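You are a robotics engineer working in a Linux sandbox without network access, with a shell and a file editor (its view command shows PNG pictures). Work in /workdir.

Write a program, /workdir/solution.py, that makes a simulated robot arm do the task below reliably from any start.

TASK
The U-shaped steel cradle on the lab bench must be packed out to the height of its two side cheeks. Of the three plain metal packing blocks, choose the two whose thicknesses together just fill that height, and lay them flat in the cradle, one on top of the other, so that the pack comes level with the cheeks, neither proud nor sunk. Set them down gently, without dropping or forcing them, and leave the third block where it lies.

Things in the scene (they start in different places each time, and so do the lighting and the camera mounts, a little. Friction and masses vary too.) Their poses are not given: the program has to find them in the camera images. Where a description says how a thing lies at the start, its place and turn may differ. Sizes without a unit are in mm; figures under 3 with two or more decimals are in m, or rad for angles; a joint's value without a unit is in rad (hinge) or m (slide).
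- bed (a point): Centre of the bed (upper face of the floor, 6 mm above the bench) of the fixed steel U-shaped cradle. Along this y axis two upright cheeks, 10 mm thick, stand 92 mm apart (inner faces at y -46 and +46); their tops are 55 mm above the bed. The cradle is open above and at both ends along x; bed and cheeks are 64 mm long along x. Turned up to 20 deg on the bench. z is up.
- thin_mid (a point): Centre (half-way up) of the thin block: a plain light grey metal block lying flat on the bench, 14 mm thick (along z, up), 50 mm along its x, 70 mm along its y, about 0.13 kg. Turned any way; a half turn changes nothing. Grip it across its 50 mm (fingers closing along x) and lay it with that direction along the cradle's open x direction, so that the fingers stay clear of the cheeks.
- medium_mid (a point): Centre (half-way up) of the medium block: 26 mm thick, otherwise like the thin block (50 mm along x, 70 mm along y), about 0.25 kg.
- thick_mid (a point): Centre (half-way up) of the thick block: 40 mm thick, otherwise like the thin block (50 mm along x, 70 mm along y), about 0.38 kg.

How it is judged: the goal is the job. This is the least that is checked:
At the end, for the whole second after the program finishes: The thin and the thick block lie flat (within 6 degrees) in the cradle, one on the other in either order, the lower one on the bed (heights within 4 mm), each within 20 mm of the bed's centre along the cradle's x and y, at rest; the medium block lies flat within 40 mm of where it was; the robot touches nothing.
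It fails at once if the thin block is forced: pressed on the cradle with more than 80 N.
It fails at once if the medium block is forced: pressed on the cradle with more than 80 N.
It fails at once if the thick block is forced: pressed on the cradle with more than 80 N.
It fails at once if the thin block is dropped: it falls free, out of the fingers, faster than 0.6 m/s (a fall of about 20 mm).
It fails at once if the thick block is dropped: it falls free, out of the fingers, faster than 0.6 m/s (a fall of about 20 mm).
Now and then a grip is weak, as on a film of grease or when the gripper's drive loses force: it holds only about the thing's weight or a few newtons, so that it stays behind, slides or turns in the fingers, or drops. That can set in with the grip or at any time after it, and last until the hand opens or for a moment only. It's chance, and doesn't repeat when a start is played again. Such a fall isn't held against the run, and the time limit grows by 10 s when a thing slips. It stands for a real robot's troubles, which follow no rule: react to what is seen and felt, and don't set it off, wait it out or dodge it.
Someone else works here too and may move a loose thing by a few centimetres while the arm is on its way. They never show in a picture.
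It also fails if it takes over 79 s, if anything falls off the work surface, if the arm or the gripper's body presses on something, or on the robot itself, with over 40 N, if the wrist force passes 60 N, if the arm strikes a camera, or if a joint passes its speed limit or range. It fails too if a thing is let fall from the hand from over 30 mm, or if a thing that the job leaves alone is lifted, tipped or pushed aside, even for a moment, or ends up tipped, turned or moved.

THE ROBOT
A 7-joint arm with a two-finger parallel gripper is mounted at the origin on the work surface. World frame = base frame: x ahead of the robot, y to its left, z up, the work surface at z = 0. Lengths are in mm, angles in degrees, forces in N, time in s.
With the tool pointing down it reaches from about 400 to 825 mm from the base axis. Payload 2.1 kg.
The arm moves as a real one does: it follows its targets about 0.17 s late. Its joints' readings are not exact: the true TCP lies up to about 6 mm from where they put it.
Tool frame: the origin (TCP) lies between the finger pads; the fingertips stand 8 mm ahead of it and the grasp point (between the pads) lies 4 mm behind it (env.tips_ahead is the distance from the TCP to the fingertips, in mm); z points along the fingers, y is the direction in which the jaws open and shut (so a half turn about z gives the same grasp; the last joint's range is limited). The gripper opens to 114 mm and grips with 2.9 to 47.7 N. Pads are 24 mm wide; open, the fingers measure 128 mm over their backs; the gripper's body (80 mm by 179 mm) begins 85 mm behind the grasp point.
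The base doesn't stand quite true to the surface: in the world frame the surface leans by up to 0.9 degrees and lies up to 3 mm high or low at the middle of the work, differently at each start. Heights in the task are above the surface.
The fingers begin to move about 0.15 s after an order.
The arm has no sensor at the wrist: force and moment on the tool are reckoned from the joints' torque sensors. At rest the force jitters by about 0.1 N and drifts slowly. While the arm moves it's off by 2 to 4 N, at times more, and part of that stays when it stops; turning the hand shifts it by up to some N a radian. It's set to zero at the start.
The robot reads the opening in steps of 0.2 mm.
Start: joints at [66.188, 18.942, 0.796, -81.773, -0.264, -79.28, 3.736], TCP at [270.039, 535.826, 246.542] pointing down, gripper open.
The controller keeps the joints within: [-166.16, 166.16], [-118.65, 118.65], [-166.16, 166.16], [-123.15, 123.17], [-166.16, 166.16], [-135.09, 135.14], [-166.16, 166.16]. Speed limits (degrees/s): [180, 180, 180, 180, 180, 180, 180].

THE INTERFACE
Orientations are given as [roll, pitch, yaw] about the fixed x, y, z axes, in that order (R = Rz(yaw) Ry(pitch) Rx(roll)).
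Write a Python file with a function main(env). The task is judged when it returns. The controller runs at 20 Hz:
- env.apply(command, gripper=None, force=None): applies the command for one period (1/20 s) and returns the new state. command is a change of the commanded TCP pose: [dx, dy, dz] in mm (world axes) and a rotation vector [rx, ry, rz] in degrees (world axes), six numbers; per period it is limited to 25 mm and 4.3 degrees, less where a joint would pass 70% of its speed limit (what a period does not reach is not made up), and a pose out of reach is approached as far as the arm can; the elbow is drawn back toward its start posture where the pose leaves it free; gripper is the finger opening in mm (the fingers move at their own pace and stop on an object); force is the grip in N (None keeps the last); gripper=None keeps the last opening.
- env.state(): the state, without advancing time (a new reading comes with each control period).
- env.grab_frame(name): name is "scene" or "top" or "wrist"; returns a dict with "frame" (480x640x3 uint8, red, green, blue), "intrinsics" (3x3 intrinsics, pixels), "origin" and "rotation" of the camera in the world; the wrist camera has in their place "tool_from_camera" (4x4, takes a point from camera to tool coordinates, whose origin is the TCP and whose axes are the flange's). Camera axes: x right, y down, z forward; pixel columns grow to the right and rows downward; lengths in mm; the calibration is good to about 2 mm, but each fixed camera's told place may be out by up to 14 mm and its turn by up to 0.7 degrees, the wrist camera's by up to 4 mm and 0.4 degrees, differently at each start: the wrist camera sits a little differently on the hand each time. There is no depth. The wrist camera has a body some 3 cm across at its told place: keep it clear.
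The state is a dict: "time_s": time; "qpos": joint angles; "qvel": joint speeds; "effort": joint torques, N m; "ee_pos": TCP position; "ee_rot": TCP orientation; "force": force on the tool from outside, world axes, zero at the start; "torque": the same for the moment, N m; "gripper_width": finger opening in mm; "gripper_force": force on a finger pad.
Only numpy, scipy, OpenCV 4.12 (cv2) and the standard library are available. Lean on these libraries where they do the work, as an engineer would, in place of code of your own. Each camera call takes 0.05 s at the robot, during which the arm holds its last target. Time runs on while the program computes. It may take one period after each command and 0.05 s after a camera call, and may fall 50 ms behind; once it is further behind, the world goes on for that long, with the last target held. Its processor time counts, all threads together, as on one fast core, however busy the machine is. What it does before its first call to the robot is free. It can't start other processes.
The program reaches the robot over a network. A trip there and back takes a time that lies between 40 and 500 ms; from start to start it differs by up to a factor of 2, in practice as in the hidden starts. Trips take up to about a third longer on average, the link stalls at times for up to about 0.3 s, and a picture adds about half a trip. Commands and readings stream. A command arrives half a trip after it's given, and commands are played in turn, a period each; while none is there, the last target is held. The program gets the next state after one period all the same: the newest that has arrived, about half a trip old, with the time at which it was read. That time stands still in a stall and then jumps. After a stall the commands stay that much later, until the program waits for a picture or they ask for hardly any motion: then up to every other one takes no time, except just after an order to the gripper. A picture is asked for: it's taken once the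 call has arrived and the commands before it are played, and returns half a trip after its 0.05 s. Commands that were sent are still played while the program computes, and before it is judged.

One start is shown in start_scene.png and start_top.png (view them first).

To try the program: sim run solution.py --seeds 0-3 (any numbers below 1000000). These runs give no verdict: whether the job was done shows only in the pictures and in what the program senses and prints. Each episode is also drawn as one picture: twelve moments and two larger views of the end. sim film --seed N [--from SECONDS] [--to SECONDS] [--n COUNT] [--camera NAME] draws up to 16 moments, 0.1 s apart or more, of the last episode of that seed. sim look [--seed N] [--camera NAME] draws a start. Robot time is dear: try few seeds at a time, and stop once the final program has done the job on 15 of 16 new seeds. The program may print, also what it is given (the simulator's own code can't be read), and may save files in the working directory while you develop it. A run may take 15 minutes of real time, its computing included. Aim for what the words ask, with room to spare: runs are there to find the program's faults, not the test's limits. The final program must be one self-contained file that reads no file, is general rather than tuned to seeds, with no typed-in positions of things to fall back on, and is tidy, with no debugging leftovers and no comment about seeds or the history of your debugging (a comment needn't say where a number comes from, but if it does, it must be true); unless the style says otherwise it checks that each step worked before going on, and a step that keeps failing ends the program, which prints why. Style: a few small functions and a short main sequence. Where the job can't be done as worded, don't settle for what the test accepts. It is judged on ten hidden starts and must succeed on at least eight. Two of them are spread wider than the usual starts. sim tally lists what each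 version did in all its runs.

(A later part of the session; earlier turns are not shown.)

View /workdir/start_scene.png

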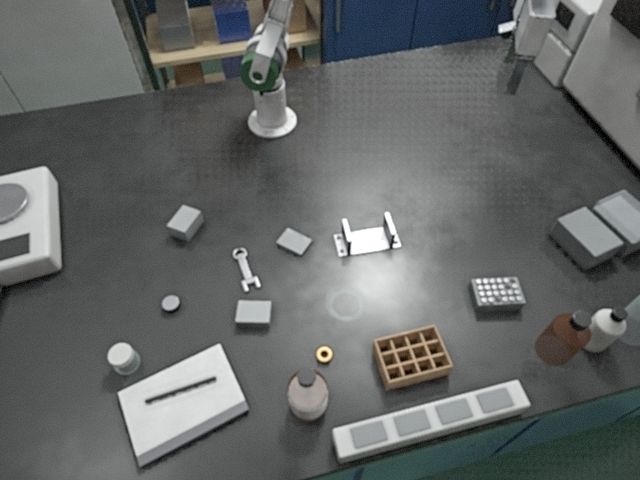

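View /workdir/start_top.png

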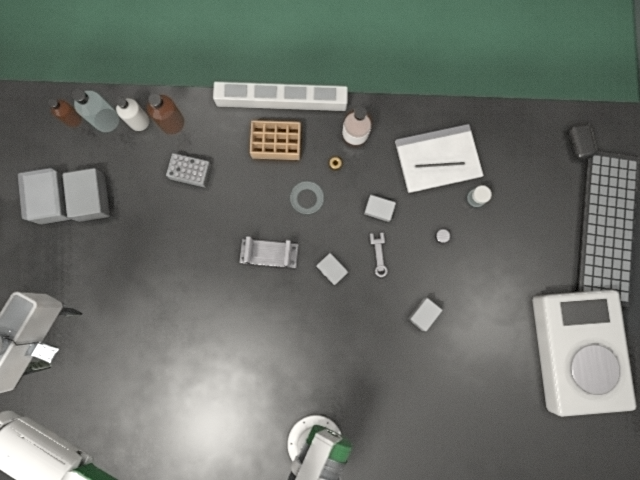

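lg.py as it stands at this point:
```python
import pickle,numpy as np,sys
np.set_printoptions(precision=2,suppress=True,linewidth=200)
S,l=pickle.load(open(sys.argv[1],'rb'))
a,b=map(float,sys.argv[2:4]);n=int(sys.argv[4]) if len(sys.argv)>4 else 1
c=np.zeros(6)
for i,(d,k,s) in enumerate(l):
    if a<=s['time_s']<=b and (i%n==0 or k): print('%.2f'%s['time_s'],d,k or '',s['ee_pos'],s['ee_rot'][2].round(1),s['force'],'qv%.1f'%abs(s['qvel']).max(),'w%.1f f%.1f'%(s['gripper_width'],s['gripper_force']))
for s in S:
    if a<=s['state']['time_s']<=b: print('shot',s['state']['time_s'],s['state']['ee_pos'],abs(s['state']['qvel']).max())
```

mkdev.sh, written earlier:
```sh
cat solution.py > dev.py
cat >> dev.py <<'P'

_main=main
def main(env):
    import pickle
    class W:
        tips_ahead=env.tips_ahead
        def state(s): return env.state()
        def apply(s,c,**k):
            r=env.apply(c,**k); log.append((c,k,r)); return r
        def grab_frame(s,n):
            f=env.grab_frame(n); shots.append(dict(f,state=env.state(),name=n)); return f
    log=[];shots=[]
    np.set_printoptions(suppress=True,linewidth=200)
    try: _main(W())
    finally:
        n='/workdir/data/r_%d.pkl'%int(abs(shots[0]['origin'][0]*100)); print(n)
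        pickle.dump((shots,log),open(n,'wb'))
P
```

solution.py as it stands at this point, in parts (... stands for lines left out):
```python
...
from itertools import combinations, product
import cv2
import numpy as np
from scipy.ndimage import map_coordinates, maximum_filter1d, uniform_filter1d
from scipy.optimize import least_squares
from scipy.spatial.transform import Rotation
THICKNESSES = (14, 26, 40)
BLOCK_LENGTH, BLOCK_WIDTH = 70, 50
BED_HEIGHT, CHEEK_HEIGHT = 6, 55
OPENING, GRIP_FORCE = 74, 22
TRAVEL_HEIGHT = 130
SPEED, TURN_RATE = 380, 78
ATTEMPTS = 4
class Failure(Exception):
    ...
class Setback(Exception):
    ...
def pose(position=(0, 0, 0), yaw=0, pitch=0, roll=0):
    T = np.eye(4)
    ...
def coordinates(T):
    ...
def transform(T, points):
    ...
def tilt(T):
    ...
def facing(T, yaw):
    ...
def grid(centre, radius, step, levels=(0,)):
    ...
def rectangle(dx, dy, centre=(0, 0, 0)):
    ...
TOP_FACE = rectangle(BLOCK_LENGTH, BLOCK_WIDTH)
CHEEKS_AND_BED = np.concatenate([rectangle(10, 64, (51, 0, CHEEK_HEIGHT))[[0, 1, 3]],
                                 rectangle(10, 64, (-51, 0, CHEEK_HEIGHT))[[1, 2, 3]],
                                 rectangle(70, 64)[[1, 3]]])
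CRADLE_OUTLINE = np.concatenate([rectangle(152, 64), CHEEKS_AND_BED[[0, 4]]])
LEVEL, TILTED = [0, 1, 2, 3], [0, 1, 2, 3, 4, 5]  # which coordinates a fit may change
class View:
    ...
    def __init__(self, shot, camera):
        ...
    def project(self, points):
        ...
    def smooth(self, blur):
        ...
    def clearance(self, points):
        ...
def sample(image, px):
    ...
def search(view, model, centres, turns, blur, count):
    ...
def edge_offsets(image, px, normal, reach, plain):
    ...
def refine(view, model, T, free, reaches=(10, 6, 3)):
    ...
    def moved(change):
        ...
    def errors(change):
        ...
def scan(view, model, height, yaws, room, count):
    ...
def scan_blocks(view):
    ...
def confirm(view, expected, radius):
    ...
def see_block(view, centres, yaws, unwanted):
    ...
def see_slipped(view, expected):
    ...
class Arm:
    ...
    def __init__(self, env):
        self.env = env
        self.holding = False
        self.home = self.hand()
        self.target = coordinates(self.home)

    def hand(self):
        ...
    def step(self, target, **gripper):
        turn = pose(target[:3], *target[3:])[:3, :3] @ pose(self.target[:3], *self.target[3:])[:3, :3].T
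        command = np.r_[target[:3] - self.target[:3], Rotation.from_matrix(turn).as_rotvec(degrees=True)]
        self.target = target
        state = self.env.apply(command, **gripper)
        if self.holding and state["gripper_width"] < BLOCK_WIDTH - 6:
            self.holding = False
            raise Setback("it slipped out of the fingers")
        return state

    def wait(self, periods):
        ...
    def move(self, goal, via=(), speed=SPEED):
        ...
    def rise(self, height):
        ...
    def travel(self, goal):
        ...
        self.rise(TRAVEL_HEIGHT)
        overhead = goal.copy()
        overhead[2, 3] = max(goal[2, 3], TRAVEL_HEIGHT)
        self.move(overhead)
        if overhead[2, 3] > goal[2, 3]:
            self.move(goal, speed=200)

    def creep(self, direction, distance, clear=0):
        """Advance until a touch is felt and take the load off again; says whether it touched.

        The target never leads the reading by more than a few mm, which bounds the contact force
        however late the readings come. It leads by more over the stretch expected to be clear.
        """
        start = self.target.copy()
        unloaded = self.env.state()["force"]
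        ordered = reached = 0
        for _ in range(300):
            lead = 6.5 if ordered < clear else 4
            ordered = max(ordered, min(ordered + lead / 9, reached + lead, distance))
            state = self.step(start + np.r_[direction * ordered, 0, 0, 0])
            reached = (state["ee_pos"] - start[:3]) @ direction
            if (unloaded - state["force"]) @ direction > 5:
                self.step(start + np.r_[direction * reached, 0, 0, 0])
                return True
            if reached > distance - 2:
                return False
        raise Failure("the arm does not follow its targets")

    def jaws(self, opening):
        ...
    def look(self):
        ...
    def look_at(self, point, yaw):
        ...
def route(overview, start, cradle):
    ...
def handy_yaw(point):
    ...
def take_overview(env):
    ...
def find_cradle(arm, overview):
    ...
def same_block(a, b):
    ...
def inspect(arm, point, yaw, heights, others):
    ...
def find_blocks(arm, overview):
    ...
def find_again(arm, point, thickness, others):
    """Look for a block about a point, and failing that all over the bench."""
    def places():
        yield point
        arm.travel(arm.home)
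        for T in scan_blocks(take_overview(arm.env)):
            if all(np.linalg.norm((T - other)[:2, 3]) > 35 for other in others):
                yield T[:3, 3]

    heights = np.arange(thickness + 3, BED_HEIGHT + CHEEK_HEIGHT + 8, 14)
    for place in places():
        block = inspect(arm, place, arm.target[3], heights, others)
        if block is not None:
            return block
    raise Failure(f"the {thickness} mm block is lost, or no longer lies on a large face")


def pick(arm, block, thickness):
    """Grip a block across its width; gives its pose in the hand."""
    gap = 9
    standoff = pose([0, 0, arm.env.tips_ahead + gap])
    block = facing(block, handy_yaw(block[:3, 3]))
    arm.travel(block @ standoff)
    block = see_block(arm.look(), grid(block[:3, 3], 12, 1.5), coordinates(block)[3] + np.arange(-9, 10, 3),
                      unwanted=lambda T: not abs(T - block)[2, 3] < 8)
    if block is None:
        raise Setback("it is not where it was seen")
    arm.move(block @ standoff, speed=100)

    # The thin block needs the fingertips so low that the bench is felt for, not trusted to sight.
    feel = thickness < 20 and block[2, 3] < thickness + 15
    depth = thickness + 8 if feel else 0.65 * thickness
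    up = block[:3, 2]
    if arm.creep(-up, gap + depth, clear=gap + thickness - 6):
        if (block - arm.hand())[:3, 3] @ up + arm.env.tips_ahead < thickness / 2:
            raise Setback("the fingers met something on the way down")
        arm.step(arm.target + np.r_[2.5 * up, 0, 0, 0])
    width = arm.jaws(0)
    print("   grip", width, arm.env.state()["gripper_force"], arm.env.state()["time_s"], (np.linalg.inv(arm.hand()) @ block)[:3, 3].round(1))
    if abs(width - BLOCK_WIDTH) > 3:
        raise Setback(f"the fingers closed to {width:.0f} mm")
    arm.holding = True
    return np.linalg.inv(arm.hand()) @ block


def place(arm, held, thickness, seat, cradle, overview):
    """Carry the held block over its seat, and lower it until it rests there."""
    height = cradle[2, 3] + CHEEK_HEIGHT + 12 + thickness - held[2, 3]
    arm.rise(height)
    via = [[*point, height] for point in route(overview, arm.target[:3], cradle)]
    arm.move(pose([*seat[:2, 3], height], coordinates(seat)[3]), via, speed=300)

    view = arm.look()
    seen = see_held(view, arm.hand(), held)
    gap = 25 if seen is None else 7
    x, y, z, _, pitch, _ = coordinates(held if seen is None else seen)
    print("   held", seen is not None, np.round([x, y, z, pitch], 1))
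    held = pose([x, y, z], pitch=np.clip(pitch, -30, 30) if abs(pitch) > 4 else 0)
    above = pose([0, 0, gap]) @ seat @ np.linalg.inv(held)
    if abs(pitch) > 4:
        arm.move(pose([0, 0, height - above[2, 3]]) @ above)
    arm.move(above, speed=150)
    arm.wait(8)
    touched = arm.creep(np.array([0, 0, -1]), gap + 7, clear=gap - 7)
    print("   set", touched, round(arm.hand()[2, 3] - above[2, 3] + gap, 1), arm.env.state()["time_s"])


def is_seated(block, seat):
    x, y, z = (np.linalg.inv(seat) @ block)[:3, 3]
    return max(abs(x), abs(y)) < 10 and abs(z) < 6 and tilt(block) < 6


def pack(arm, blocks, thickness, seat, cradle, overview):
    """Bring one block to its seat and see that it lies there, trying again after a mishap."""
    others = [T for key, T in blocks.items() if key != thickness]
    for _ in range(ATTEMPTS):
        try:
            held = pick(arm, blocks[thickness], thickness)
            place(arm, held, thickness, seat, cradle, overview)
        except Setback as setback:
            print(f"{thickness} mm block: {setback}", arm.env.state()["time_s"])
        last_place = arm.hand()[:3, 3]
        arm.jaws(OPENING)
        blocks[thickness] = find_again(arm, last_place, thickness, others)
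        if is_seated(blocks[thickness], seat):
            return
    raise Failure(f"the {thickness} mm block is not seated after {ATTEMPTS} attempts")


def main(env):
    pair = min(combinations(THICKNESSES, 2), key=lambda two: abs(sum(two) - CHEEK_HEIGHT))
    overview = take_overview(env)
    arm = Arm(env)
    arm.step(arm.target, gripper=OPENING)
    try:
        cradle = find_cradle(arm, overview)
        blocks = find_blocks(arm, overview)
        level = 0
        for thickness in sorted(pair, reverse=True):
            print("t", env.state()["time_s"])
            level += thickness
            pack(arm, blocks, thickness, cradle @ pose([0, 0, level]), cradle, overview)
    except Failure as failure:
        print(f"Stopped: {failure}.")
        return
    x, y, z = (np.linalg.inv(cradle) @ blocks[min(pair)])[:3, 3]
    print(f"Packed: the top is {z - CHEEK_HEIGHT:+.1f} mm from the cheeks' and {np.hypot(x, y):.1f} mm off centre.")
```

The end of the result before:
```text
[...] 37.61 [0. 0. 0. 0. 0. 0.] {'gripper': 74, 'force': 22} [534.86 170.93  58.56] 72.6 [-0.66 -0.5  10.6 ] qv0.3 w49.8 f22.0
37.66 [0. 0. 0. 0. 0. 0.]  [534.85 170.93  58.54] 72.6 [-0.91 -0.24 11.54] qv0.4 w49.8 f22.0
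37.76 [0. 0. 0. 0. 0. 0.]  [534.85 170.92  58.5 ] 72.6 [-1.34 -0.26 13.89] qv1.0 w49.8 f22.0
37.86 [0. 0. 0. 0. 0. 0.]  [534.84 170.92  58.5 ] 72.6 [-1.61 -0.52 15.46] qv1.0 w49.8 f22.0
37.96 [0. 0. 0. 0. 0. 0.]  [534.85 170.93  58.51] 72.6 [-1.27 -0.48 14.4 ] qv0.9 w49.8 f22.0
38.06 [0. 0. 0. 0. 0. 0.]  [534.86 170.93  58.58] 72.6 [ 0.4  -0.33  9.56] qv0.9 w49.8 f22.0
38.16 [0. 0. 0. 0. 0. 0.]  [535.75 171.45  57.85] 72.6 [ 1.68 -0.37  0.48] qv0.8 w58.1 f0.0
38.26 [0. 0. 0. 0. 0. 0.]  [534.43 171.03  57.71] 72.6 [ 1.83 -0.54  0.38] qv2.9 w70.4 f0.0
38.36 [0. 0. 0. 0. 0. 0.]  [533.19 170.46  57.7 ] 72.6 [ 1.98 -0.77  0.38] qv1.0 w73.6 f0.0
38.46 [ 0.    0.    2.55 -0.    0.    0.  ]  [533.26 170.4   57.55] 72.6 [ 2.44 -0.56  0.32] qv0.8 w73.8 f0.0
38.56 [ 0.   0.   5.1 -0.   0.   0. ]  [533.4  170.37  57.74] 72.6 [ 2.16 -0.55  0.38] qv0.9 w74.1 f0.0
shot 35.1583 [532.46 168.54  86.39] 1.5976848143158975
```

```bash
cd /workdir; python3 - <<'E'
s=open('solution.py').read()
def rep(a,b):
    global s
    assert s.count(a)==1,a
    s=s.replace(a,b)
def between(a,b,new):
    global s
    i=s.index(a);j=s.index(b,i);s=s[:i]+new+s[j:]
rep('''        self.holding = False
        self.home''','''        self.holding = False
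        self.tips_ahead = env.tips_ahead  # as the wrist camera would see it; corrected by touch
        self.home''')
rep('''                self.step(start + np.r_[direction * reached, 0, 0, 0])
                return True''','''                self.step(start + np.r_[direction * (reached - retreat), 0, 0, 0])
                self.wait(6)
                return True''')
rep('def creep(self, direction, distance, clear=0):','def creep(self, direction, distance, clear, retreat):')
between('def pick(','def main(','''def pick(arm, block, thickness):
    """Grip a block across its width; gives its pose in the hand."""
    gap = 11
    standoff = pose([0, 0, arm.tips_ahead + gap])
    expected = facing(block, handy_yaw(block[:3, 3]))
    arm.travel(expected @ standoff)
    view = arm.look()
    block = confirm(view, expected, 12)
    if block is None:
        block = see_block(view, grid(expected[:3, 3], 12, 2), coordinates(expected)[3] + np.arange(-9, 10, 3),
                          unwanted=lambda T: abs(T - expected)[2, 3] > 9)
    if block is None:
        raise Setback("it is not where it was seen")
    arm.move(block @ standoff, speed=100)

    # The thin block needs the fingertips so low that the bench is felt for, not trusted to sight.
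    feel = thickness < 20 and block[2, 3] < thickness + 15
    depth = thickness + 11 if feel else min(thickness - 4, 22)
    if arm.creep(-block[:3, 2], gap + depth, clear=gap + thickness - 6, retreat=2.5):
        felt = (np.linalg.inv(block) @ pose(arm.target[:3]))[2, 3] - 2.5
        if arm.tips_ahead - felt < thickness / 4:
            raise Setback("the fingers met something on the way down")
        if feel:
            arm.tips_ahead = np.clip(felt + thickness, arm.env.tips_ahead - 7, arm.env.tips_ahead + 7)
    width = arm.jaws(0)
    print("   grip", width, arm.env.state()["gripper_force"], arm.env.state()["time_s"], (np.linalg.inv(arm.hand()) @ block)[:3, 3].round(1), arm.tips_ahead)
    if abs(width - BLOCK_WIDTH) > 3:
        raise Setback(f"the fingers closed to {width:.0f} mm")
    arm.holding = True
    return np.linalg.inv(arm.hand()) @ block


def carry(arm, held, thickness, cradle, overview):
    """Bring the held block over the cradle; gives its pose in the hand there, or None if not seen."""
    height = cradle[2, 3] + CHEEK_HEIGHT + 12 + thickness - held[2, 3]
    arm.rise(height)
    via = [[*point, height] for point in route(overview, arm.target[:3], cradle)]
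    arm.move(pose([*cradle[:2, 3], height], coordinates(cradle)[3]), via, speed=300)
    view = arm.look()
    block = confirm(view, arm.hand() @ held, 6)
    if block is None:
        block = see_slipped(view, arm.hand() @ held)
    return None if block is None else np.linalg.inv(arm.hand()) @ block


def set_down(arm, held, seat, margin):
    """Lower the held block until it rests on its seat, and let go."""
    x, y, z, _, pitch, _ = coordinates(held)
    print("   held", margin, np.round([x, y, z, pitch], 1))
    hand = seat @ np.linalg.inv(pose([x, y, z], pitch=np.clip(pitch, -30, 30) if abs(pitch) > 4 else 0))
    if abs(pitch) > 4:
        arm.move(pose([*hand[:2, 3], arm.target[2]], *coordinates(hand)[3:]))

    # The quick part ends where the fingertips would still clear the block if it had fallen out.
    gap = max(z + arm.tips_ahead + 2, margin)
    arm.move(pose([0, 0, gap]) @ hand, speed=150)
    arm.wait(8)
    touched = arm.creep(np.array([0, 0, -1]), gap + 8, clear=gap - 6, retreat=0)
    early = arm.target[2] - hand[2, 3]
    print("   set", touched, round(early, 1), arm.env.state()["time_s"])
    if not touched or abs(early) > 6:
        raise Setback("it was not felt to land at the expected height")
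    arm.jaws(OPENING)


def is_seated(block, seat):
    x, y, z = (np.linalg.inv(seat) @ block)[:3, 3]
    return max(abs(x), abs(y)) < 9 and abs(z) < 6 and tilt(block) < 6


def pack(arm, blocks, thickness, seat, cradle, overview):
    """Bring one block to its seat and see that it lies there, trying again after a mishap."""
    others = [T for key, T in blocks.items() if key != thickness]
    for _ in range(ATTEMPTS):
        try:
            gripped = pick(arm, blocks[thickness], thickness)
            held = carry(arm, gripped, thickness, cradle, overview)
            set_down(arm, gripped if held is None else held, seat, margin=35 if held is None else 8)
            block = confirm(arm.look_at(seat[:3, 3], coordinates(seat)[3]), seat, 9)
            if block is None:
                raise Setback("it is not seen on its seat")
        except Setback as setback:
            print(f"{thickness} mm block: {setback}; looking again.", arm.env.state()["time_s"])
            last_place = arm.hand()[:3, 3]
            arm.jaws(OPENING)
            block = find_again(arm, last_place, thickness, others)
        blocks[thickness] = block
        if is_seated(block, seat):
            return
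    raise Failure(f"the {thickness} mm block is not seated after {ATTEMPTS} attempts")


''')
rep('np.arange(thickness + 3, BED_HEIGHT + CHEEK_HEIGHT + 8, 14)','np.arange(thickness - 1, BED_HEIGHT + CHEEK_HEIGHT + 8, 12)')
open('solution.py','w').write(s)
E
sh mkdev.sh; sim run dev.py --seeds 5-12 | grep -v '^seed.*drawn'
```

```text
seed 5: ran (55.48 s, 1.94 s of it while the program computed)
  peaks (forces smoothed over 0.04 s; joint_speed as a share of its limit): {'wrist_N': 13.16, 'joint_speed': 0.39}
  printed:
       cradle [451.7 319.7   3.6  80.4   0.    0. ] 1.0
          fit [442.6 -25.   21.3  92.3   0.    0. ] 0.75
          fit [443.1 -23.2  25.8  92.4   0.    0. ] 1.0
          fit [ 684.1 -121.8   12.8   61.3    0.     0. ] 1.0
          fit [ 386.5 -360.8   32.6   74.     0.     0. ] 1.0
    t 10.6167
          confirm [ 386.1 -359.6   30.7   74.2    0.     0. ] 1.0 -1.8
       grip 49.98 21.99941486120224 16.9167 [ 0.1 -0.4 14.1] 8.0
    40 mm block: it slipped out of the fingers; looking again. 17.6167
          fit [ 384.1 -357.4   31.1   74.1    0.     0. ] 0.98
          confirm [ 383.5 -358.    30.8   74.2    0.     0. ] 1.0 -0.3
       grip 49.98 21.989249289035797 25.5667 [ 0.4 -0.4 14. ] 8.0
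          confirm [452.2 319.4 110.4  80.4  -0.1  -0.1] 0.98 -0.3
       held 8 [-0.1 -0.7 13.8 -0. ]
       set True 1.7 34.2083
          confirm [452.1 319.9  46.3  80.3   0.    0. ] 1.0 2.7
    t 36.9
          confirm [ 686.5 -118.4   16.1   61.5    0.     0. ] 0.73 3.4
          fit [ 683.6 -122.4    8.3   61.2    0.     0. ] 1.0
       grip 49.776 21.989060640335083 44.55 [-0.2 -0.1 -1.6] 12.301005962929867
          confirm [452.5 319.1  86.6  80.4  -0.1  -0.1] 0.97 0.2
       held 8 [-0.4 -0.7 -1.3  0. ]
       set True 2.1 51.4833
          confirm [452.1 318.8  58.5  80.4   0.    0. ] 0.98 0.9
    Packed: the top is -0.1 mm from the cheeks' and 1.0 mm off centre.
    /workdir/data/r_35570.pkl
seed 6: ran (46.33 s, 1.63 s of it while the program computed)
  peaks (forces smoothed over 0.04 s; joint_speed as a share of its limit): {'wrist_N': 15.11, 'joint_speed': 0.42}
  printed:
       cradle [461.8 269.5   9.5  84.1   0.    0. ] 0.91
          fit [560.2  64.8  43.9 175.1   0.    0. ] 1.0
          fit [ 533.8 -240.1   18.1  168.1    0.     0. ] 1.0
          fit [ 424.3 -242.9   30.1  101.6    0.     0. ] 1.0
    t 9.9917
          confirm [558.3  66.3  42.5  -4.5   0.    0. ] 0.98 -1.4
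       grip 49.98 21.9992396235466 16.4 [-0.  -0.3 14.1] 8.0
          confirm [461.9 269.  116.8  84.4   0.   -0. ] 0.88 0.5
       held 8 [ 0.2 -0.9 14.6  0. ]
       set True 1.6 24.1417
          confirm [463.4 270.3  47.2  84.4   0.    0. ] 0.92 -2.3
    t 26.9833
          confirm [ 534.1 -239.3   18.7  -12.1    0.     0. ] 1.0 0.6
       grip 49.776 21.999684870243073 34.9667 [ 0.6 -0.2  6.3] 5.721158022638527
          confirm [462.4 269.5  89.9  84.3  -0.1  -0. ] 0.78 -0.9
          slipped [463.3 288.9  79.2  76.4 -52.8   5.9] 0.53
          slipped [462.1 276.3  78.8  81.9 -29.3   1. ] 0.62
          slipped [459.2 249.2  78.3  81.1 -22.5   0.9] 0.67
          slipped [462.3 268.9  89.4  84.3  -0.7   0. ] 0.8
          slipped [462.4 269.6  89.7  84.2   0.2   0.1] 0.92
          slipped [460.5 264.1  76.9  86.1  21.6   1.3] 0.66
          slipped [459.7 263.3  69.6  87.2  30.1   2. ] 0.7
       held 8 [ 0.2 -0.6  5.5  0.2]
       set True 2.6 42.0083
          confirm [464.1 269.9  63.4  83.9   0.    0. ] 0.94 -0.1
    Packed: the top is -1.1 mm from the cheeks' and 2.3 mm off centre.
    /workdir/data/r_35621.pkl
seed 7: ran (52.23 s, 1.87 s of it while the program computed)
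  peaks (forces smoothed over 0.04 s; joint_speed as a share of its limit): {'wrist_N': 11.22, 'joint_speed': 0.57}
  printed:
       cradle [537.5 244.8   8.1  78.4   0.    0. ] 1.0
          fit [416.1 -74.4  39.4 141.1   0.    0. ] 1.0
          fit [ 669.4 -156.5   28.1   81.9    0.     0. ] 1.0
          fit [ 471.5 -218.3   14.5  151.7    0.     0. ] 0.81
          fit [ 471.5 -218.3   14.6  151.6    0.     0. ] 0.81
          fit [ 471.9 -217.3   16.9  152.4    4.1    3.9] 1.0
    t 9.8417
          confirm [418.4 -71.5  39.2 -38.9   0.    0. ] 1.0 -0.2
       grip 49.98 21.934130787849426 15.9583 [ 0.4  0.3 14.2] 8.0
    40 mm block: it slipped out of the fingers; looking again. 16.5583
          fit [413.7 -69.7  39.1 141.1   0.    0. ] 1.0
          confirm [414.8 -69.9  39.9 -39.    0.    0. ] 1.0 0.8
       grip 49.98 21.929630041122437 24.75 [ 0.5  0.2 14.1] 8.0
          confirm [536.2 246.3 114.6  78.5  -0.1   0. ] 0.98 -0.3
       held 8 [ 0.4  1.  13.8 -0.1]
       set True 2.9 31.7
          confirm [537.5 241.9  47.4  78.5   0.    0. ] 1.0 -0.7
    t 34.3083
          confirm [ 473.1 -216.6   13.7  -28.3    0.     0. ] 1.0 -3.2
       grip 49.776 21.984979212284088 41.6583 [0.2 0.  3.7] 7.8950770364481855
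          confirm [534.3 248.4  87.5  79.1  -0.1   0.1] 0.88 -1.3
       held 8 [-0.2  1.1  2.4 -0. ]
       set True 2.8 48.3417
          confirm [539.9 240.3  63.7  77.8   0.    0. ] 1.0 1.5
    Packed: the top is +0.5 mm from the cheeks' and 5.1 mm off centre.
    /workdir/data/r_32191.pkl
seed 8: ran (41.75 s, 1.54 s of it while the program computed)
  peaks (forces smoothed over 0.04 s; joint_speed as a share of its limit): {'wrist_N': 12.04, 'joint_speed': 0.42}; upsets: ['thin was moved 16 mm at 4.4 s']
  printed:
       cradle [466.5 252.3   3.8 100.5   0.    0. ] 1.0
          fit [673.5 -27.5  12.3 133.9   0.    0. ] 1.0
          fit [432.7 -73.   39.3   0.7   0.    0. ] 1.0
          fit [ 403.7 -309.7   26.    53.6    0.     0. ] 0.98
    t 9.8917
          confirm [431.4 -70.2  37.9   1.    0.    0. ] 0.97 -1.4
       grip 49.98 21.99968934059143 15.85 [-0.1  0.3 14. ] 8.0
          confirm [463.4 251.5 111.5 100.5   0.2   0.3] 0.92 0.8
       held 8 [ 0.3  1.6 14.9  0. ]
       set True 0.7 22.9667
          confirm [468.8 253.1  43.1 100.4   0.    0. ] 0.98 -0.8
    t 25.4667
          confirm [676.9 -28.8  12.1 133.8   0.    0. ] 1.0 -0.3
       grip 49.98 24.44051252864483 31.7667 [ 1.1 -2.7  4.2] 10.0121472065835
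          confirm [465.  252.2  83.5  99.3  -0.   -0.4] 0.89 -1.2
       held 8 [0.  1.6 3.  0. ]
       set True -0.3 38.025
          confirm [468.1 252.8  55.7  99.3   0.    0. ] 0.89 -2.2
    Packed: the top is -3.2 mm from the cheeks' and 1.6 mm off centre.
    /workdir/data/r_35765.pkl
seed 9: ran (41.49 s, 1.5 s of it while the program computed)
  peaks (forces smoothed over 0.04 s; joint_speed as a share of its limit): {'wrist_N': 13.22, 'joint_speed': 0.36}; upsets: ['thin was moved 22 mm at 4.5 s']
  printed:
       cradle [622.2 140.5   1.7 100.2   0.    0. ] 1.0
          fit [ 519.2 -142.5   11.9   83.1    0.     0. ] 1.0
          fit [ 632.1 -156.4   25.1   63.9    0.     0. ] 1.0
          fit [ 450.8 -231.7   41.    28.5    0.     0. ] 1.0
    t 9.9
          confirm [ 450.6 -231.7   41.3   28.5    0.     0. ] 1.0 0.3
       grip 49.98 22.001412212848663 15.275 [-0.  -0.2 13.8] 8.0
          confirm [623.  142.6 106.8 100.7  -0.1   0. ] 0.91 -2.3
       held 8 [-1.8 -1.5 11.5  0. ]
       set True 0.2 22.4167
          confirm [623.6 137.8  42.   99.3   0.    0. ] 1.0 0.2
    t 25.0333
          confirm [ 520.9 -142.1   13.    83.1    0.     0. ] 1.0 1.1
       grip 49.776 21.990087926387787 31.325 [-0.1 -0.5  1.9] 10.120045498858575
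          confirm [623.4 139.5  82.  100.3   0.    0. ] 0.92 -0.8
       held 8 [-0.6 -1.6  1.   0. ]
       set True 0.1 37.525
          confirm [623.4 142.1  54.8 100.5   0.    0. ] 0.86 -0.9
    Packed: the top is -1.9 mm from the cheeks' and 2.0 mm off centre.
    /workdir/data/r_38335.pkl
seed 10: ran (48.29 s, 1.77 s of it while the program computed)
  peaks (forces smoothed over 0.04 s; joint_speed as a share of its limit): {'wrist_N': 12.39, 'joint_speed': 0.31}
  printed:
       cradle [579.8 141.3   2.3  75.1   0.    0. ] 0.93
          fit [571.9  -4.5  36.7  71.5   0.    0. ] 1.0
          fit [ 540.1 -136.2   14.8   87.7    0.     0. ] 1.0
          fit [ 431.3 -261.6   24.9   86.6    0.     0. ] 1.0
    t 9.3417
          confirm [572.8  -5.3  37.2  71.8   0.    0. ] 1.0 0.5
       grip 49.98 21.843472123146057 15.375 [-0.5  1.5 14.1] 8.0
    40 mm block: it slipped out of the fingers; looking again. 15.975
          fit [566.   -4.9  37.   72.2   0.    0. ] 1.0
          confirm [566.3  -4.7  37.5  72.    0.    0. ] 1.0 0.5
       grip 49.98 21.853196024894714 24.1 [-0.5  1.5 14.1] 8.0
          confirm [575.7 141.9 108.5  75.    0.2   0.4] 0.83 -0.7
       held 8 [-0.9  2.8 13.4  0.1]
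       set True 1.2 30.425
          confirm [582.  140.2  42.2  75.4   0.    0. ] 1.0 -0.1
    t 32.8833
          confirm [ 541.9 -137.    12.1   87.7    0.     0. ] 0.75 -2.7
          fit [ 541.8 -140.1   11.9   87.8    0.     0. ] 1.0
       grip 49.776 21.97800189256668 38.8167 [-0.4 -1.9  0.7] 11.63841166914214
          confirm [576.4 141.1  83.1  74.9   0.1  -0.3] 0.94 -0.2
       held 8 [-0.7  3.   0.5  0.1]
       set True 2.3 44.55
          confirm [581.  141.1  58.   75.2   0.    0. ] 1.0 1.7
    Packed: the top is +0.7 mm from the cheeks' and 1.2 mm off centre.
    /workdir/data/r_36067.pkl
seed 11: ran (41.78 s, 1.52 s of it while the program computed)
  peaks (forces smoothed over 0.04 s; joint_speed as a share of its limit): {'wrist_N': 10.48, 'joint_speed': 0.54}
  printed:
       cradle [464.8 246.   -2.7  70.1   0.    0. ] 1.0
          fit [451.5 -11.1  21.1 107.3   0.    0. ] 1.0
          fit [541.8 -68.6  34.9 146.3   0.    0. ] 1.0
          fit [ 554.3 -244.4    9.4   14.4    0.     0. ] 1.0
    t 8.875
          confirm [539.  -61.6  35.6 -33.5   0.    0. ] 0.97 0.7
       grip 49.98 21.98394387960434 15.3167 [ 0.  -0.2 14.2] 8.0
          confirm [464.4 244.2 102.6  69.4  -0.    0.1] 0.89 -2.2
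       held 8 [-1.3 -1.2 11.9 -0. ]
       set True 0.3 22.1083
          confirm [468.4 245.4  36.4  69.3   0.    0. ] 0.94 -0.9
    t 24.6167
          confirm [ 552.8 -242.5    9.    14.5    0.     0. ] 1.0 -0.4
       grip 49.776 21.98522239923477 31.4583 [ 0.3 -0.3 -1.3] 12.864698458343781
          confirm [465.2 245.5  77.2  70.8  -0.1  -0.1] 0.84 -1.9
       held 8 [-0.6 -1.3 -3.2 -0. ]
       set True -1.4 37.9917
          confirm [465.8 245.9  49.4  70.2   0.    0. ] 0.86 -1.9
    Packed: the top is -2.9 mm from the cheeks' and 1.1 mm off centre.
    /workdir/data/r_35147.pkl
seed 12: ran (45.8 s, 1.52 s of it while the program computed)
  peaks (forces smoothed over 0.04 s; joint_speed as a share of its limit): {'wrist_N': 13.66, 'joint_speed': 0.28}
  printed:
       cradle [502.2 347.5   5.1  76.1   0.    0. ] 0.99
          fit [515.9  29.2  15.3 157.    0.    0. ] 1.0
          fit [676.  -82.6  43.3 103.5   0.    0. ] 1.0
          fit [ 406.1 -319.6   30.7   93.6    0.     0. ] 1.0
    t 9.9333
          confirm [676.  -83.4  43.9 103.5   0.    0. ] 1.0 0.6
       grip 49.98 21.996881067752838 16.9083 [ 0.2  0.6 13.8] 8.0
          confirm [503.2 346.  112.6  76.8   0.    0. ] 0.91 -0.1
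       held 8 [-0.4  0.2 13.7 -0. ]
       set True -0.1 24.4917
          confirm [500.5 348.1  42.6  77.    0.    0. ] 0.97 -2.5
    t 27.175
          confirm [517.   30.4  15.9 -23.2   0.    0. ] 1.0 0.6
       grip 49.776 21.99814260005951 35.1583 [0.1 0.1 3.5] 8.207755623036743
          confirm [501.2 345.7  83.1  76.4  -0.   -0. ] 0.92 -3.0
       held 8 [-1.6  0.3  0.4 -0. ]
       set True -2.3 41.8333
          confirm [502.8 348.8  57.3  76.    0.    0. ] 1.0 -1.9
    Packed: the top is -2.9 mm from the cheeks' and 1.4 mm off centre.
    /workdir/data/r_34400.pkl
8 run
```

```bash
cd /workdir; python3 lg.py data/r_36067.pkl 14.7 17.4; python3 lg.py data/r_35570.pkl 16.8 18.4;  sim film --seed 10 --from 15 --to 17 --n 12 --camera wrist; sim tally | tail -3
```

```text
14.72 [0. 0. 0. 0. 0. 0.]  [572.93  -5.29  24.83] 71.8 [-1.17  0.4   0.65] qv1.7 w74.1 f0.0
14.78 [0. 0. 0. 0. 0. 0.] {'gripper': 0, 'force': 22} [572.89  -5.29  24.19] 71.8 [-1.35  0.81  0.09] qv1.2 w74.1 f0.0
14.82 [0. 0. 0. 0. 0. 0.]  [572.87  -5.28  23.73] 71.8 [-1.09  0.68 -0.1 ] qv0.9 w74.1 f0.0
14.88 [0. 0. 0. 0. 0. 0.]  [572.89  -5.28  23.47] 71.8 [-0.65  0.32 -0.08] qv0.6 w74.1 f0.0
14.93 [0. 0. 0. 0. 0. 0.]  [572.9   -5.27  23.31] 71.8 [-0.82  0.43 -0.14] qv0.4 w74.1 f0.0
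14.97 [0. 0. 0. 0. 0. 0.]  [572.91  -5.27  23.24] 71.8 [-1.    0.5  -0.13] qv0.5 w74.1 f0.0
15.03 [0. 0. 0. 0. 0. 0.]  [572.9   -5.28  23.19] 71.8 [-0.98  0.45 -0.31] qv0.3 w73.0 f0.0
15.07 [0. 0. 0. 0. 0. 0.]  [572.89  -5.3   23.16] 71.8 [-0.8   0.43 -0.04] qv0.4 w68.5 f0.0
15.12 [0. 0. 0. 0. 0. 0.]  [572.85  -5.28  23.13] 71.8 [-0.85  0.33 -0.23] qv0.6 w62.6 f0.0
15.18 [0. 0. 0. 0. 0. 0.]  [572.9   -5.29  23.11] 71.8 [-2.06  0.38  0.22] qv7.2 w56.1 f1.6
15.22 [0. 0. 0. 0. 0. 0.]  [575.26  -5.43  23.12] 71.4 [0.03 0.16 0.69] qv1.2 w50.0 f22.3
15.28 [0. 0. 0. 0. 0. 0.]  [575.08  -5.37  23.12] 71.4 [-1.15  0.24  0.21] qv2.4 w50.0 f21.9
15.32 [0. 0. 0. 0. 0. 0.]  [574.71  -5.28  23.11] 71.5 [-0.75 -0.06 -0.12] qv1.7 w50.0 f21.9
15.38 [0. 0. 0. 0. 0. 0.]  [574.46  -5.25  23.12] 71.6 [-1.   -0.02 -0.38] qv1.2 w50.0 f21.8
15.43 [ 0.    0.    1.29  0.   -0.    0.  ]  [573.58  -5.19  23.07] 71.7 [-1.04  0.19 -0.57] qv2.2 w50.0 f17.6
15.47 [ 0.    0.    2.57  0.   -0.    0.  ]  [573.22  -5.2   23.05] 71.7 [-0.17 -0.04 -0.64] qv0.3 w50.0 f14.7
15.53 [ 0.    0.    3.86  0.   -0.    0.  ]  [573.24  -5.19  23.05] 71.7 [-0.26 -0.11  0.01] qv0.4 w50.0 f14.4
15.57 [ 0.    0.    5.15  0.   -0.    0.  ]  [573.23  -5.19  23.04] 71.7 [-0.16  0.01 -0.61] qv0.4 w50.0 f14.4
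15.62 [ 0.    0.    6.43  0.   -0.    0.  ]  [573.    -5.18  23.04] 71.7 [ 0.45  0.24 -1.32] qv2.6 w50.0 f14.4
15.68 [ 0.    0.    7.72  0.   -0.    0.  ]  [571.74  -5.21  23.01] 71.7 [ 0.44 -0.13 -1.9 ] qv4.7 w50.0 f14.4
15.72 [ 0.    0.    9.01  0.   -0.    0.  ]  [570.07  -5.25  23.41] 71.7 [-0.12 -0.49 -2.49] qv8.2 w50.0 f14.4
15.78 [ 0.    0.    9.01  0.   -0.    0.  ]  [568.7   -5.32  25.87] 71.8 [-0.12 -0.67 -2.99] qv11.7 w50.0 f14.4
15.82 [ 0.    0.    7.72  0.   -0.    0.  ]  [568.46  -5.42  30.53] 71.8 [-0.29 -1.17 -2.97] qv13.6 w50.0 f14.4
15.88 [ 0.    0.    6.43  0.   -0.    0.  ]  [568.55  -5.44  36.81] 71.8 [-1.17 -1.2  -2.66] qv17.1 w50.0 f14.4
15.93 [ 0.    0.    5.15  0.   -0.    0.  ]  [568.84  -5.38  44.31] 71.8 [-1.18 -0.54 -2.3 ] qv15.8 w49.8 f14.4
15.97 [ 0.    0.    3.86  0.   -0.    0.  ]  [570.11  -5.39  52.76] 71.8 [-2.21 -0.64 -0.43] qv16.5 w42.4 f0.0
16.02 [0. 0. 0. 0. 0. 0.] {'gripper': 74, 'force': 22} [571.68  -5.42  61.51] 71.8 [-0.67 -0.44 -0.85] qv15.0 w29.0 f0.0
16.07 [0. 0. 0. 0. 0. 0.]  [572.87  -5.42  69.38] 71.8 [-0.23 -0.09  0.32] qv14.0 w15.5 f0.0
16.12 [0. 0. 0. 0. 0. 0.]  [573.46  -5.38  76.32] 71.8 [-1.39 -0.44 -1.03] qv14.1 w5.5 f0.0
16.18 [0. 0. 0. 0. 0. 0.]  [573.49  -5.4   82.09] 71.8 [-1.76 -1.09 -1.3 ] qv11.5 w1.8 f0.0
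16.23 [0. 0. 0. 0. 0. 0.]  [573.34  -5.4   86.07] 71.8 [-0.57 -0.86 -0.38] qv7.9 w0.6 f0.0
16.27 [0. 0. 0. 0. 0. 0.]  [573.02  -5.4   88.36] 71.8 [-0.58 -0.45 -0.78] qv5.1 w1.4 f0.0
16.32 [0. 0. 0. 0. 0. 0.]  [572.57  -5.41  89.55] 71.8 [ 0.2  -0.52 -1.25] qv3.6 w5.9 f0.0
16.38 [0. 0. 0. 0. 0. 0.]  [572.02  -5.38  90.16] 71.8 [ 0.38 -0.61 -0.93] qv3.0 w11.8 f0.0
16.43 [0. 0. 0. 0. 0. 0.]  [571.48  -5.37  90.47] 71.8 [ 0.19 -0.16 -0.93] qv0.9 w18.4 f0.0
16.48 [0. 0. 0. 0. 0. 0.]  [571.69  -5.36  90.64] 71.8 [ 0.49  0.24 -0.98] qv0.4 w25.1 f0.0
16.52 [0. 0. 0. 0. 0. 0.]  [571.81  -5.33  90.77] 71.8 [ 0.27  0.07 -1.24] qv0.3 w31.8 f0.0
16.57 [0. 0. 0. 0. 0. 0.]  [571.9   -5.35  90.88] 71.8 [ 0.25 -0.1  -1.21] qv0.3 w38.6 f0.0
16.62 [0. 0. 0. 0. 0. 0.]  [571.97  -5.34  90.96] 71.8 [ 0.21 -0.06 -1.16] qv0.3 w45.3 f0.0
16.68 [0. 0. 0. 0. 0. 0.]  [572.09  -5.33  91.03] 71.8 [-0.04 -0.04 -0.95] qv0.5 w52.0 f0.0
16.73 [0. 0. 0. 0. 0. 0.]  [572.26  -5.31  91.09] 71.8 [-0.02  0.27 -0.72] qv0.4 w58.8 f0.0
16.77 [0. 0. 0. 0. 0. 0.]  [572.4   -5.32  91.14] 71.8 [-0.37 -0.03 -0.61] qv0.5 w65.5 f0.0
16.82 [0. 0. 0. 0. 0. 0.]  [572.5   -5.31  91.18] 71.8 [-0.29 -0.4  -0.25] qv0.2 w70.8 f0.0
16.88 [0. 0. 0. 0. 0. 0.]  [572.6   -5.32  91.22] 71.8 [-0.42 -0.04 -0.05] qv0.4 w72.8 f0.0
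16.93 [0. 0. 0. 0. 0. 0.]  [572.67  -5.31  91.25] 71.8 [-0.23 -0.06 -0.14] qv0.2 w73.6 f0.0
16.98 [ 0.    0.    1.38  0.   -0.    0.  ]  [572.72  -5.31  91.28] 71.8 [-0.41 -0.29  0.04] qv0.4 w73.8 f0.0
17.02 [ 0.    0.    2.76  0.   -0.    0.  ]  [572.76  -5.31  91.29] 71.8 [-0.54 -0.15  0.03] qv0.2 w74.1 f0.0
17.07 [ 0.    0.    4.14  0.   -0.    0.  ]  [572.78  -5.31  91.3 ] 71.8 [-0.58 -0.14  0.15] qv0.1 w74.1 f0.0
17.12 [ 0.    0.    5.52  0.   -0.    0.  ]  [572.83  -5.28  91.35] 71.8 [-0.88 -0.26 -0.16] qv0.3 w74.1 f0.0
17.18 [ 0.    0.    5.52  0.   -0.    0.  ]  [573.03  -5.26  91.76] 71.8 [-1.18 -0.44 -0.37] qv1.5 w74.1 f0.0
17.23 [ 0.    0.    5.52  0.   -0.    0.  ]  [572.94  -5.25  93.  ] 71.8 [-1.18  0.06 -0.8 ] qv4.9 w74.1 f0.0
17.27 [ 0.    0.    5.52  0.   -0.    0.  ]  [572.79  -5.25  95.24] 71.8 [-0.94 -0.55 -0.85] qv7.1 w74.1 f0.0
17.32 [ 0.    0.    4.14  0.   -0.    0.  ]  [572.79  -5.26  98.67] 71.8 [-0.79 -0.45 -1.9 ] qv9.1 w74.1 f0.0
17.38 [ 0.    0.    2.76  0.   -0.    0.  ]  [572.93  -5.23 103.07] 71.8 [-1.49 -1.17 -0.79] qv10.8 w74.1 f0.0
16.82 [0. 0. 0. 0. 0. 0.]  [ 385.65 -359.6    16.65] 74.3 [-0.14 -1.28  1.62] qv0.5 w50.0 f22.0
16.87 [0. 0. 0. 0. 0. 0.]  [ 385.68 -359.59   16.66] 74.3 [-0.27 -1.41  1.86] qv0.3 w50.0 f22.0
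16.92 [0. 0. 0. 0. 0. 0.]  [ 385.66 -359.59   16.65] 74.2 [-0.2  -1.14  1.43] qv0.2 w50.0 f22.0
16.97 [-0.    0.    1.42  0.    0.    0.  ]  [ 385.66 -359.6    16.65] 74.2 [-0.02 -1.16  1.83] qv0.1 w50.0 f22.0
17.02 [0.   0.   2.85 0.   0.   0.  ]  [ 385.65 -359.6    16.64] 74.2 [-0.33 -1.1   1.83] qv0.2 w50.0 f22.0
17.07 [0.   0.   4.27 0.   0.   0.  ]  [ 385.65 -359.6    16.64] 74.2 [-0.3  -1.16  1.97] qv0.2 w50.0 f22.0
17.12 [0.  0.  5.7 0.  0.  0. ]  [ 385.66 -359.6    16.66] 74.2 [-0.34 -1.3   1.98] qv0.3 w50.0 f22.0
17.16 [0.   0.   7.12 0.   0.   0.  ]  [ 385.67 -359.6    16.65] 74.2 [-0.29 -1.15  2.22] qv0.1 w50.0 f22.0
17.21 [0.   0.   8.54 0.   0.   0.  ]  [ 385.65 -359.6    16.64] 74.2 [-0.31 -1.09  1.98] qv0.1 w50.0 f22.0
17.27 [0.   0.   9.97 0.   0.   0.  ]  [ 385.66 -359.61   16.66] 74.2 [ 0.46 -1.65  0.98] qv0.4 w50.0 f22.0
17.32 [0.   0.   9.97 0.   0.   0.  ]  [ 385.62 -359.46   16.94] 74.2 [-0.08 -1.41 -2.32] qv2.2 w50.0 f22.0
17.37 [0.   0.   8.54 0.   0.   0.  ]  [ 385.39 -359.02   18.79] 74.2 [ 0.96 -1.52 -2.77] qv12.0 w50.0 f22.0
17.42 [0.   0.   7.12 0.   0.   0.  ]  [ 384.04 -357.92   22.66] 74.2 [-0.52 -1.06 -3.3 ] qv16.8 w50.0 f22.0
17.47 [0.  0.  5.7 0.  0.  0. ]  [ 383.14 -357.31   28.5 ] 74.2 [ 0.04 -1.   -4.43] qv19.2 w50.0 f22.0
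17.52 [0.   0.   4.27 0.   0.   0.  ]  [ 383.13 -357.15   36.06] 74.2 [ 0.8  -0.91 -3.63] qv21.2 w49.8 f22.0
17.56 [0.   0.   2.85 0.   0.   0.  ]  [ 383.28 -357.34   43.12] 74.2 [-0.38 -1.78 -1.41] qv20.2 w46.9 f0.0
17.62 [0.   0.   1.42 0.   0.   0.  ]  [ 384.63 -358.17   54.03] 74.2 [-0.85  0.05 -0.65] qv19.5 w31.2 f0.0
17.67 [0. 0. 0. 0. 0. 0.] {'gripper': 74, 'force': 22} [ 385.49 -358.7    62.94] 74.3 [-0.51 -0.69 -0.42] qv18.8 w17.7 f0.0
17.72 [0. 0. 0. 0. 0. 0.]  [ 385.76 -359.01   71.  ] 74.3 [ 0.48 -1.31 -0.47] qv18.4 w6.5 f0.0
17.77 [0. 0. 0. 0. 0. 0.]  [ 385.71 -359.06   77.95] 74.2 [-0.07 -0.79 -1.44] qv16.2 w2.2 f0.0
17.82 [0. 0. 0. 0. 0. 0.]  [ 385.48 -359.02   83.81] 74.2 [-1.13 -0.33 -0.91] qv13.9 w0.8 f0.0
17.86 [0. 0. 0. 0. 0. 0.]  [ 385.25 -358.97   87.67] 74.2 [-0.17 -1.17 -1.8 ] qv8.6 w0.4 f0.0
17.92 [0. 0. 0. 0. 0. 0.]  [ 385.41 -359.27   91.51] 74.2 [ 0.86 -0.72 -0.38] qv5.7 w0.4 f0.0
17.97 [0. 0. 0. 0. 0. 0.]  [ 385.43 -359.33   93.42] 74.2 [ 0.27 -0.1  -1.09] qv3.1 w0.4 f0.0
18.02 [-0.   0.   1.2  0.   0.   0. ]  [ 385.42 -359.31   94.49] 74.2 [ 0.89 -0.76 -1.19] qv2.1 w3.5 f0.0
18.07 [0.   0.   2.39 0.   0.   0.  ]  [ 385.43 -359.3    95.09] 74.2 [ 0.6  -1.26 -1.27] qv1.4 w8.8 f0.0
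18.12 [0.   0.   3.59 0.   0.   0.  ]  [ 385.46 -359.29   95.43] 74.2 [ 0.2  -1.47 -1.31] qv0.6 w15.1 f0.0
18.17 [0.   0.   4.79 0.   0.   0.  ]  [ 385.51 -359.31   95.64] 74.2 [-0.16 -1.43 -1.23] qv0.4 w21.6 f0.0
18.21 [0.   0.   4.79 0.   0.   0.  ]  [ 385.56 -359.34   95.78] 74.2 [-0.32 -1.5  -1.01] qv0.4 w27.3 f0.0
18.27 [0.   0.   4.79 0.   0.   0.  ]  [ 385.57 -359.31   96.08] 74.3 [-0.1  -1.29 -1.24] qv1.3 w35.1 f0.0
18.32 [0.   0.   4.79 0.   0.   0.  ]  [ 385.54 -359.28   96.84] 74.3 [-0.13 -0.87 -0.89] qv2.9 w41.8 f0.0
18.37 [0.   0.   3.59 0.   0.   0.  ]  [ 385.54 -359.28   98.42] 74.3 [-0.49 -0.39 -1.05] qv5.0 w48.6 f0.0
picture: /workdir/pics/part_0_10.png
version 5, dev.py: 4 runs, on seeds 4,120,232,265; peak wrist force 16 N, highest fall 0 mm, largest shift of a thing to be left alone 0 mm
version 6, dev.py: 8 runs, on seeds 5-12; peak wrist force 15 N, highest fall 0 mm, largest shift of a thing to be left alone 0 mm
The program as it stands hasn't run.
```

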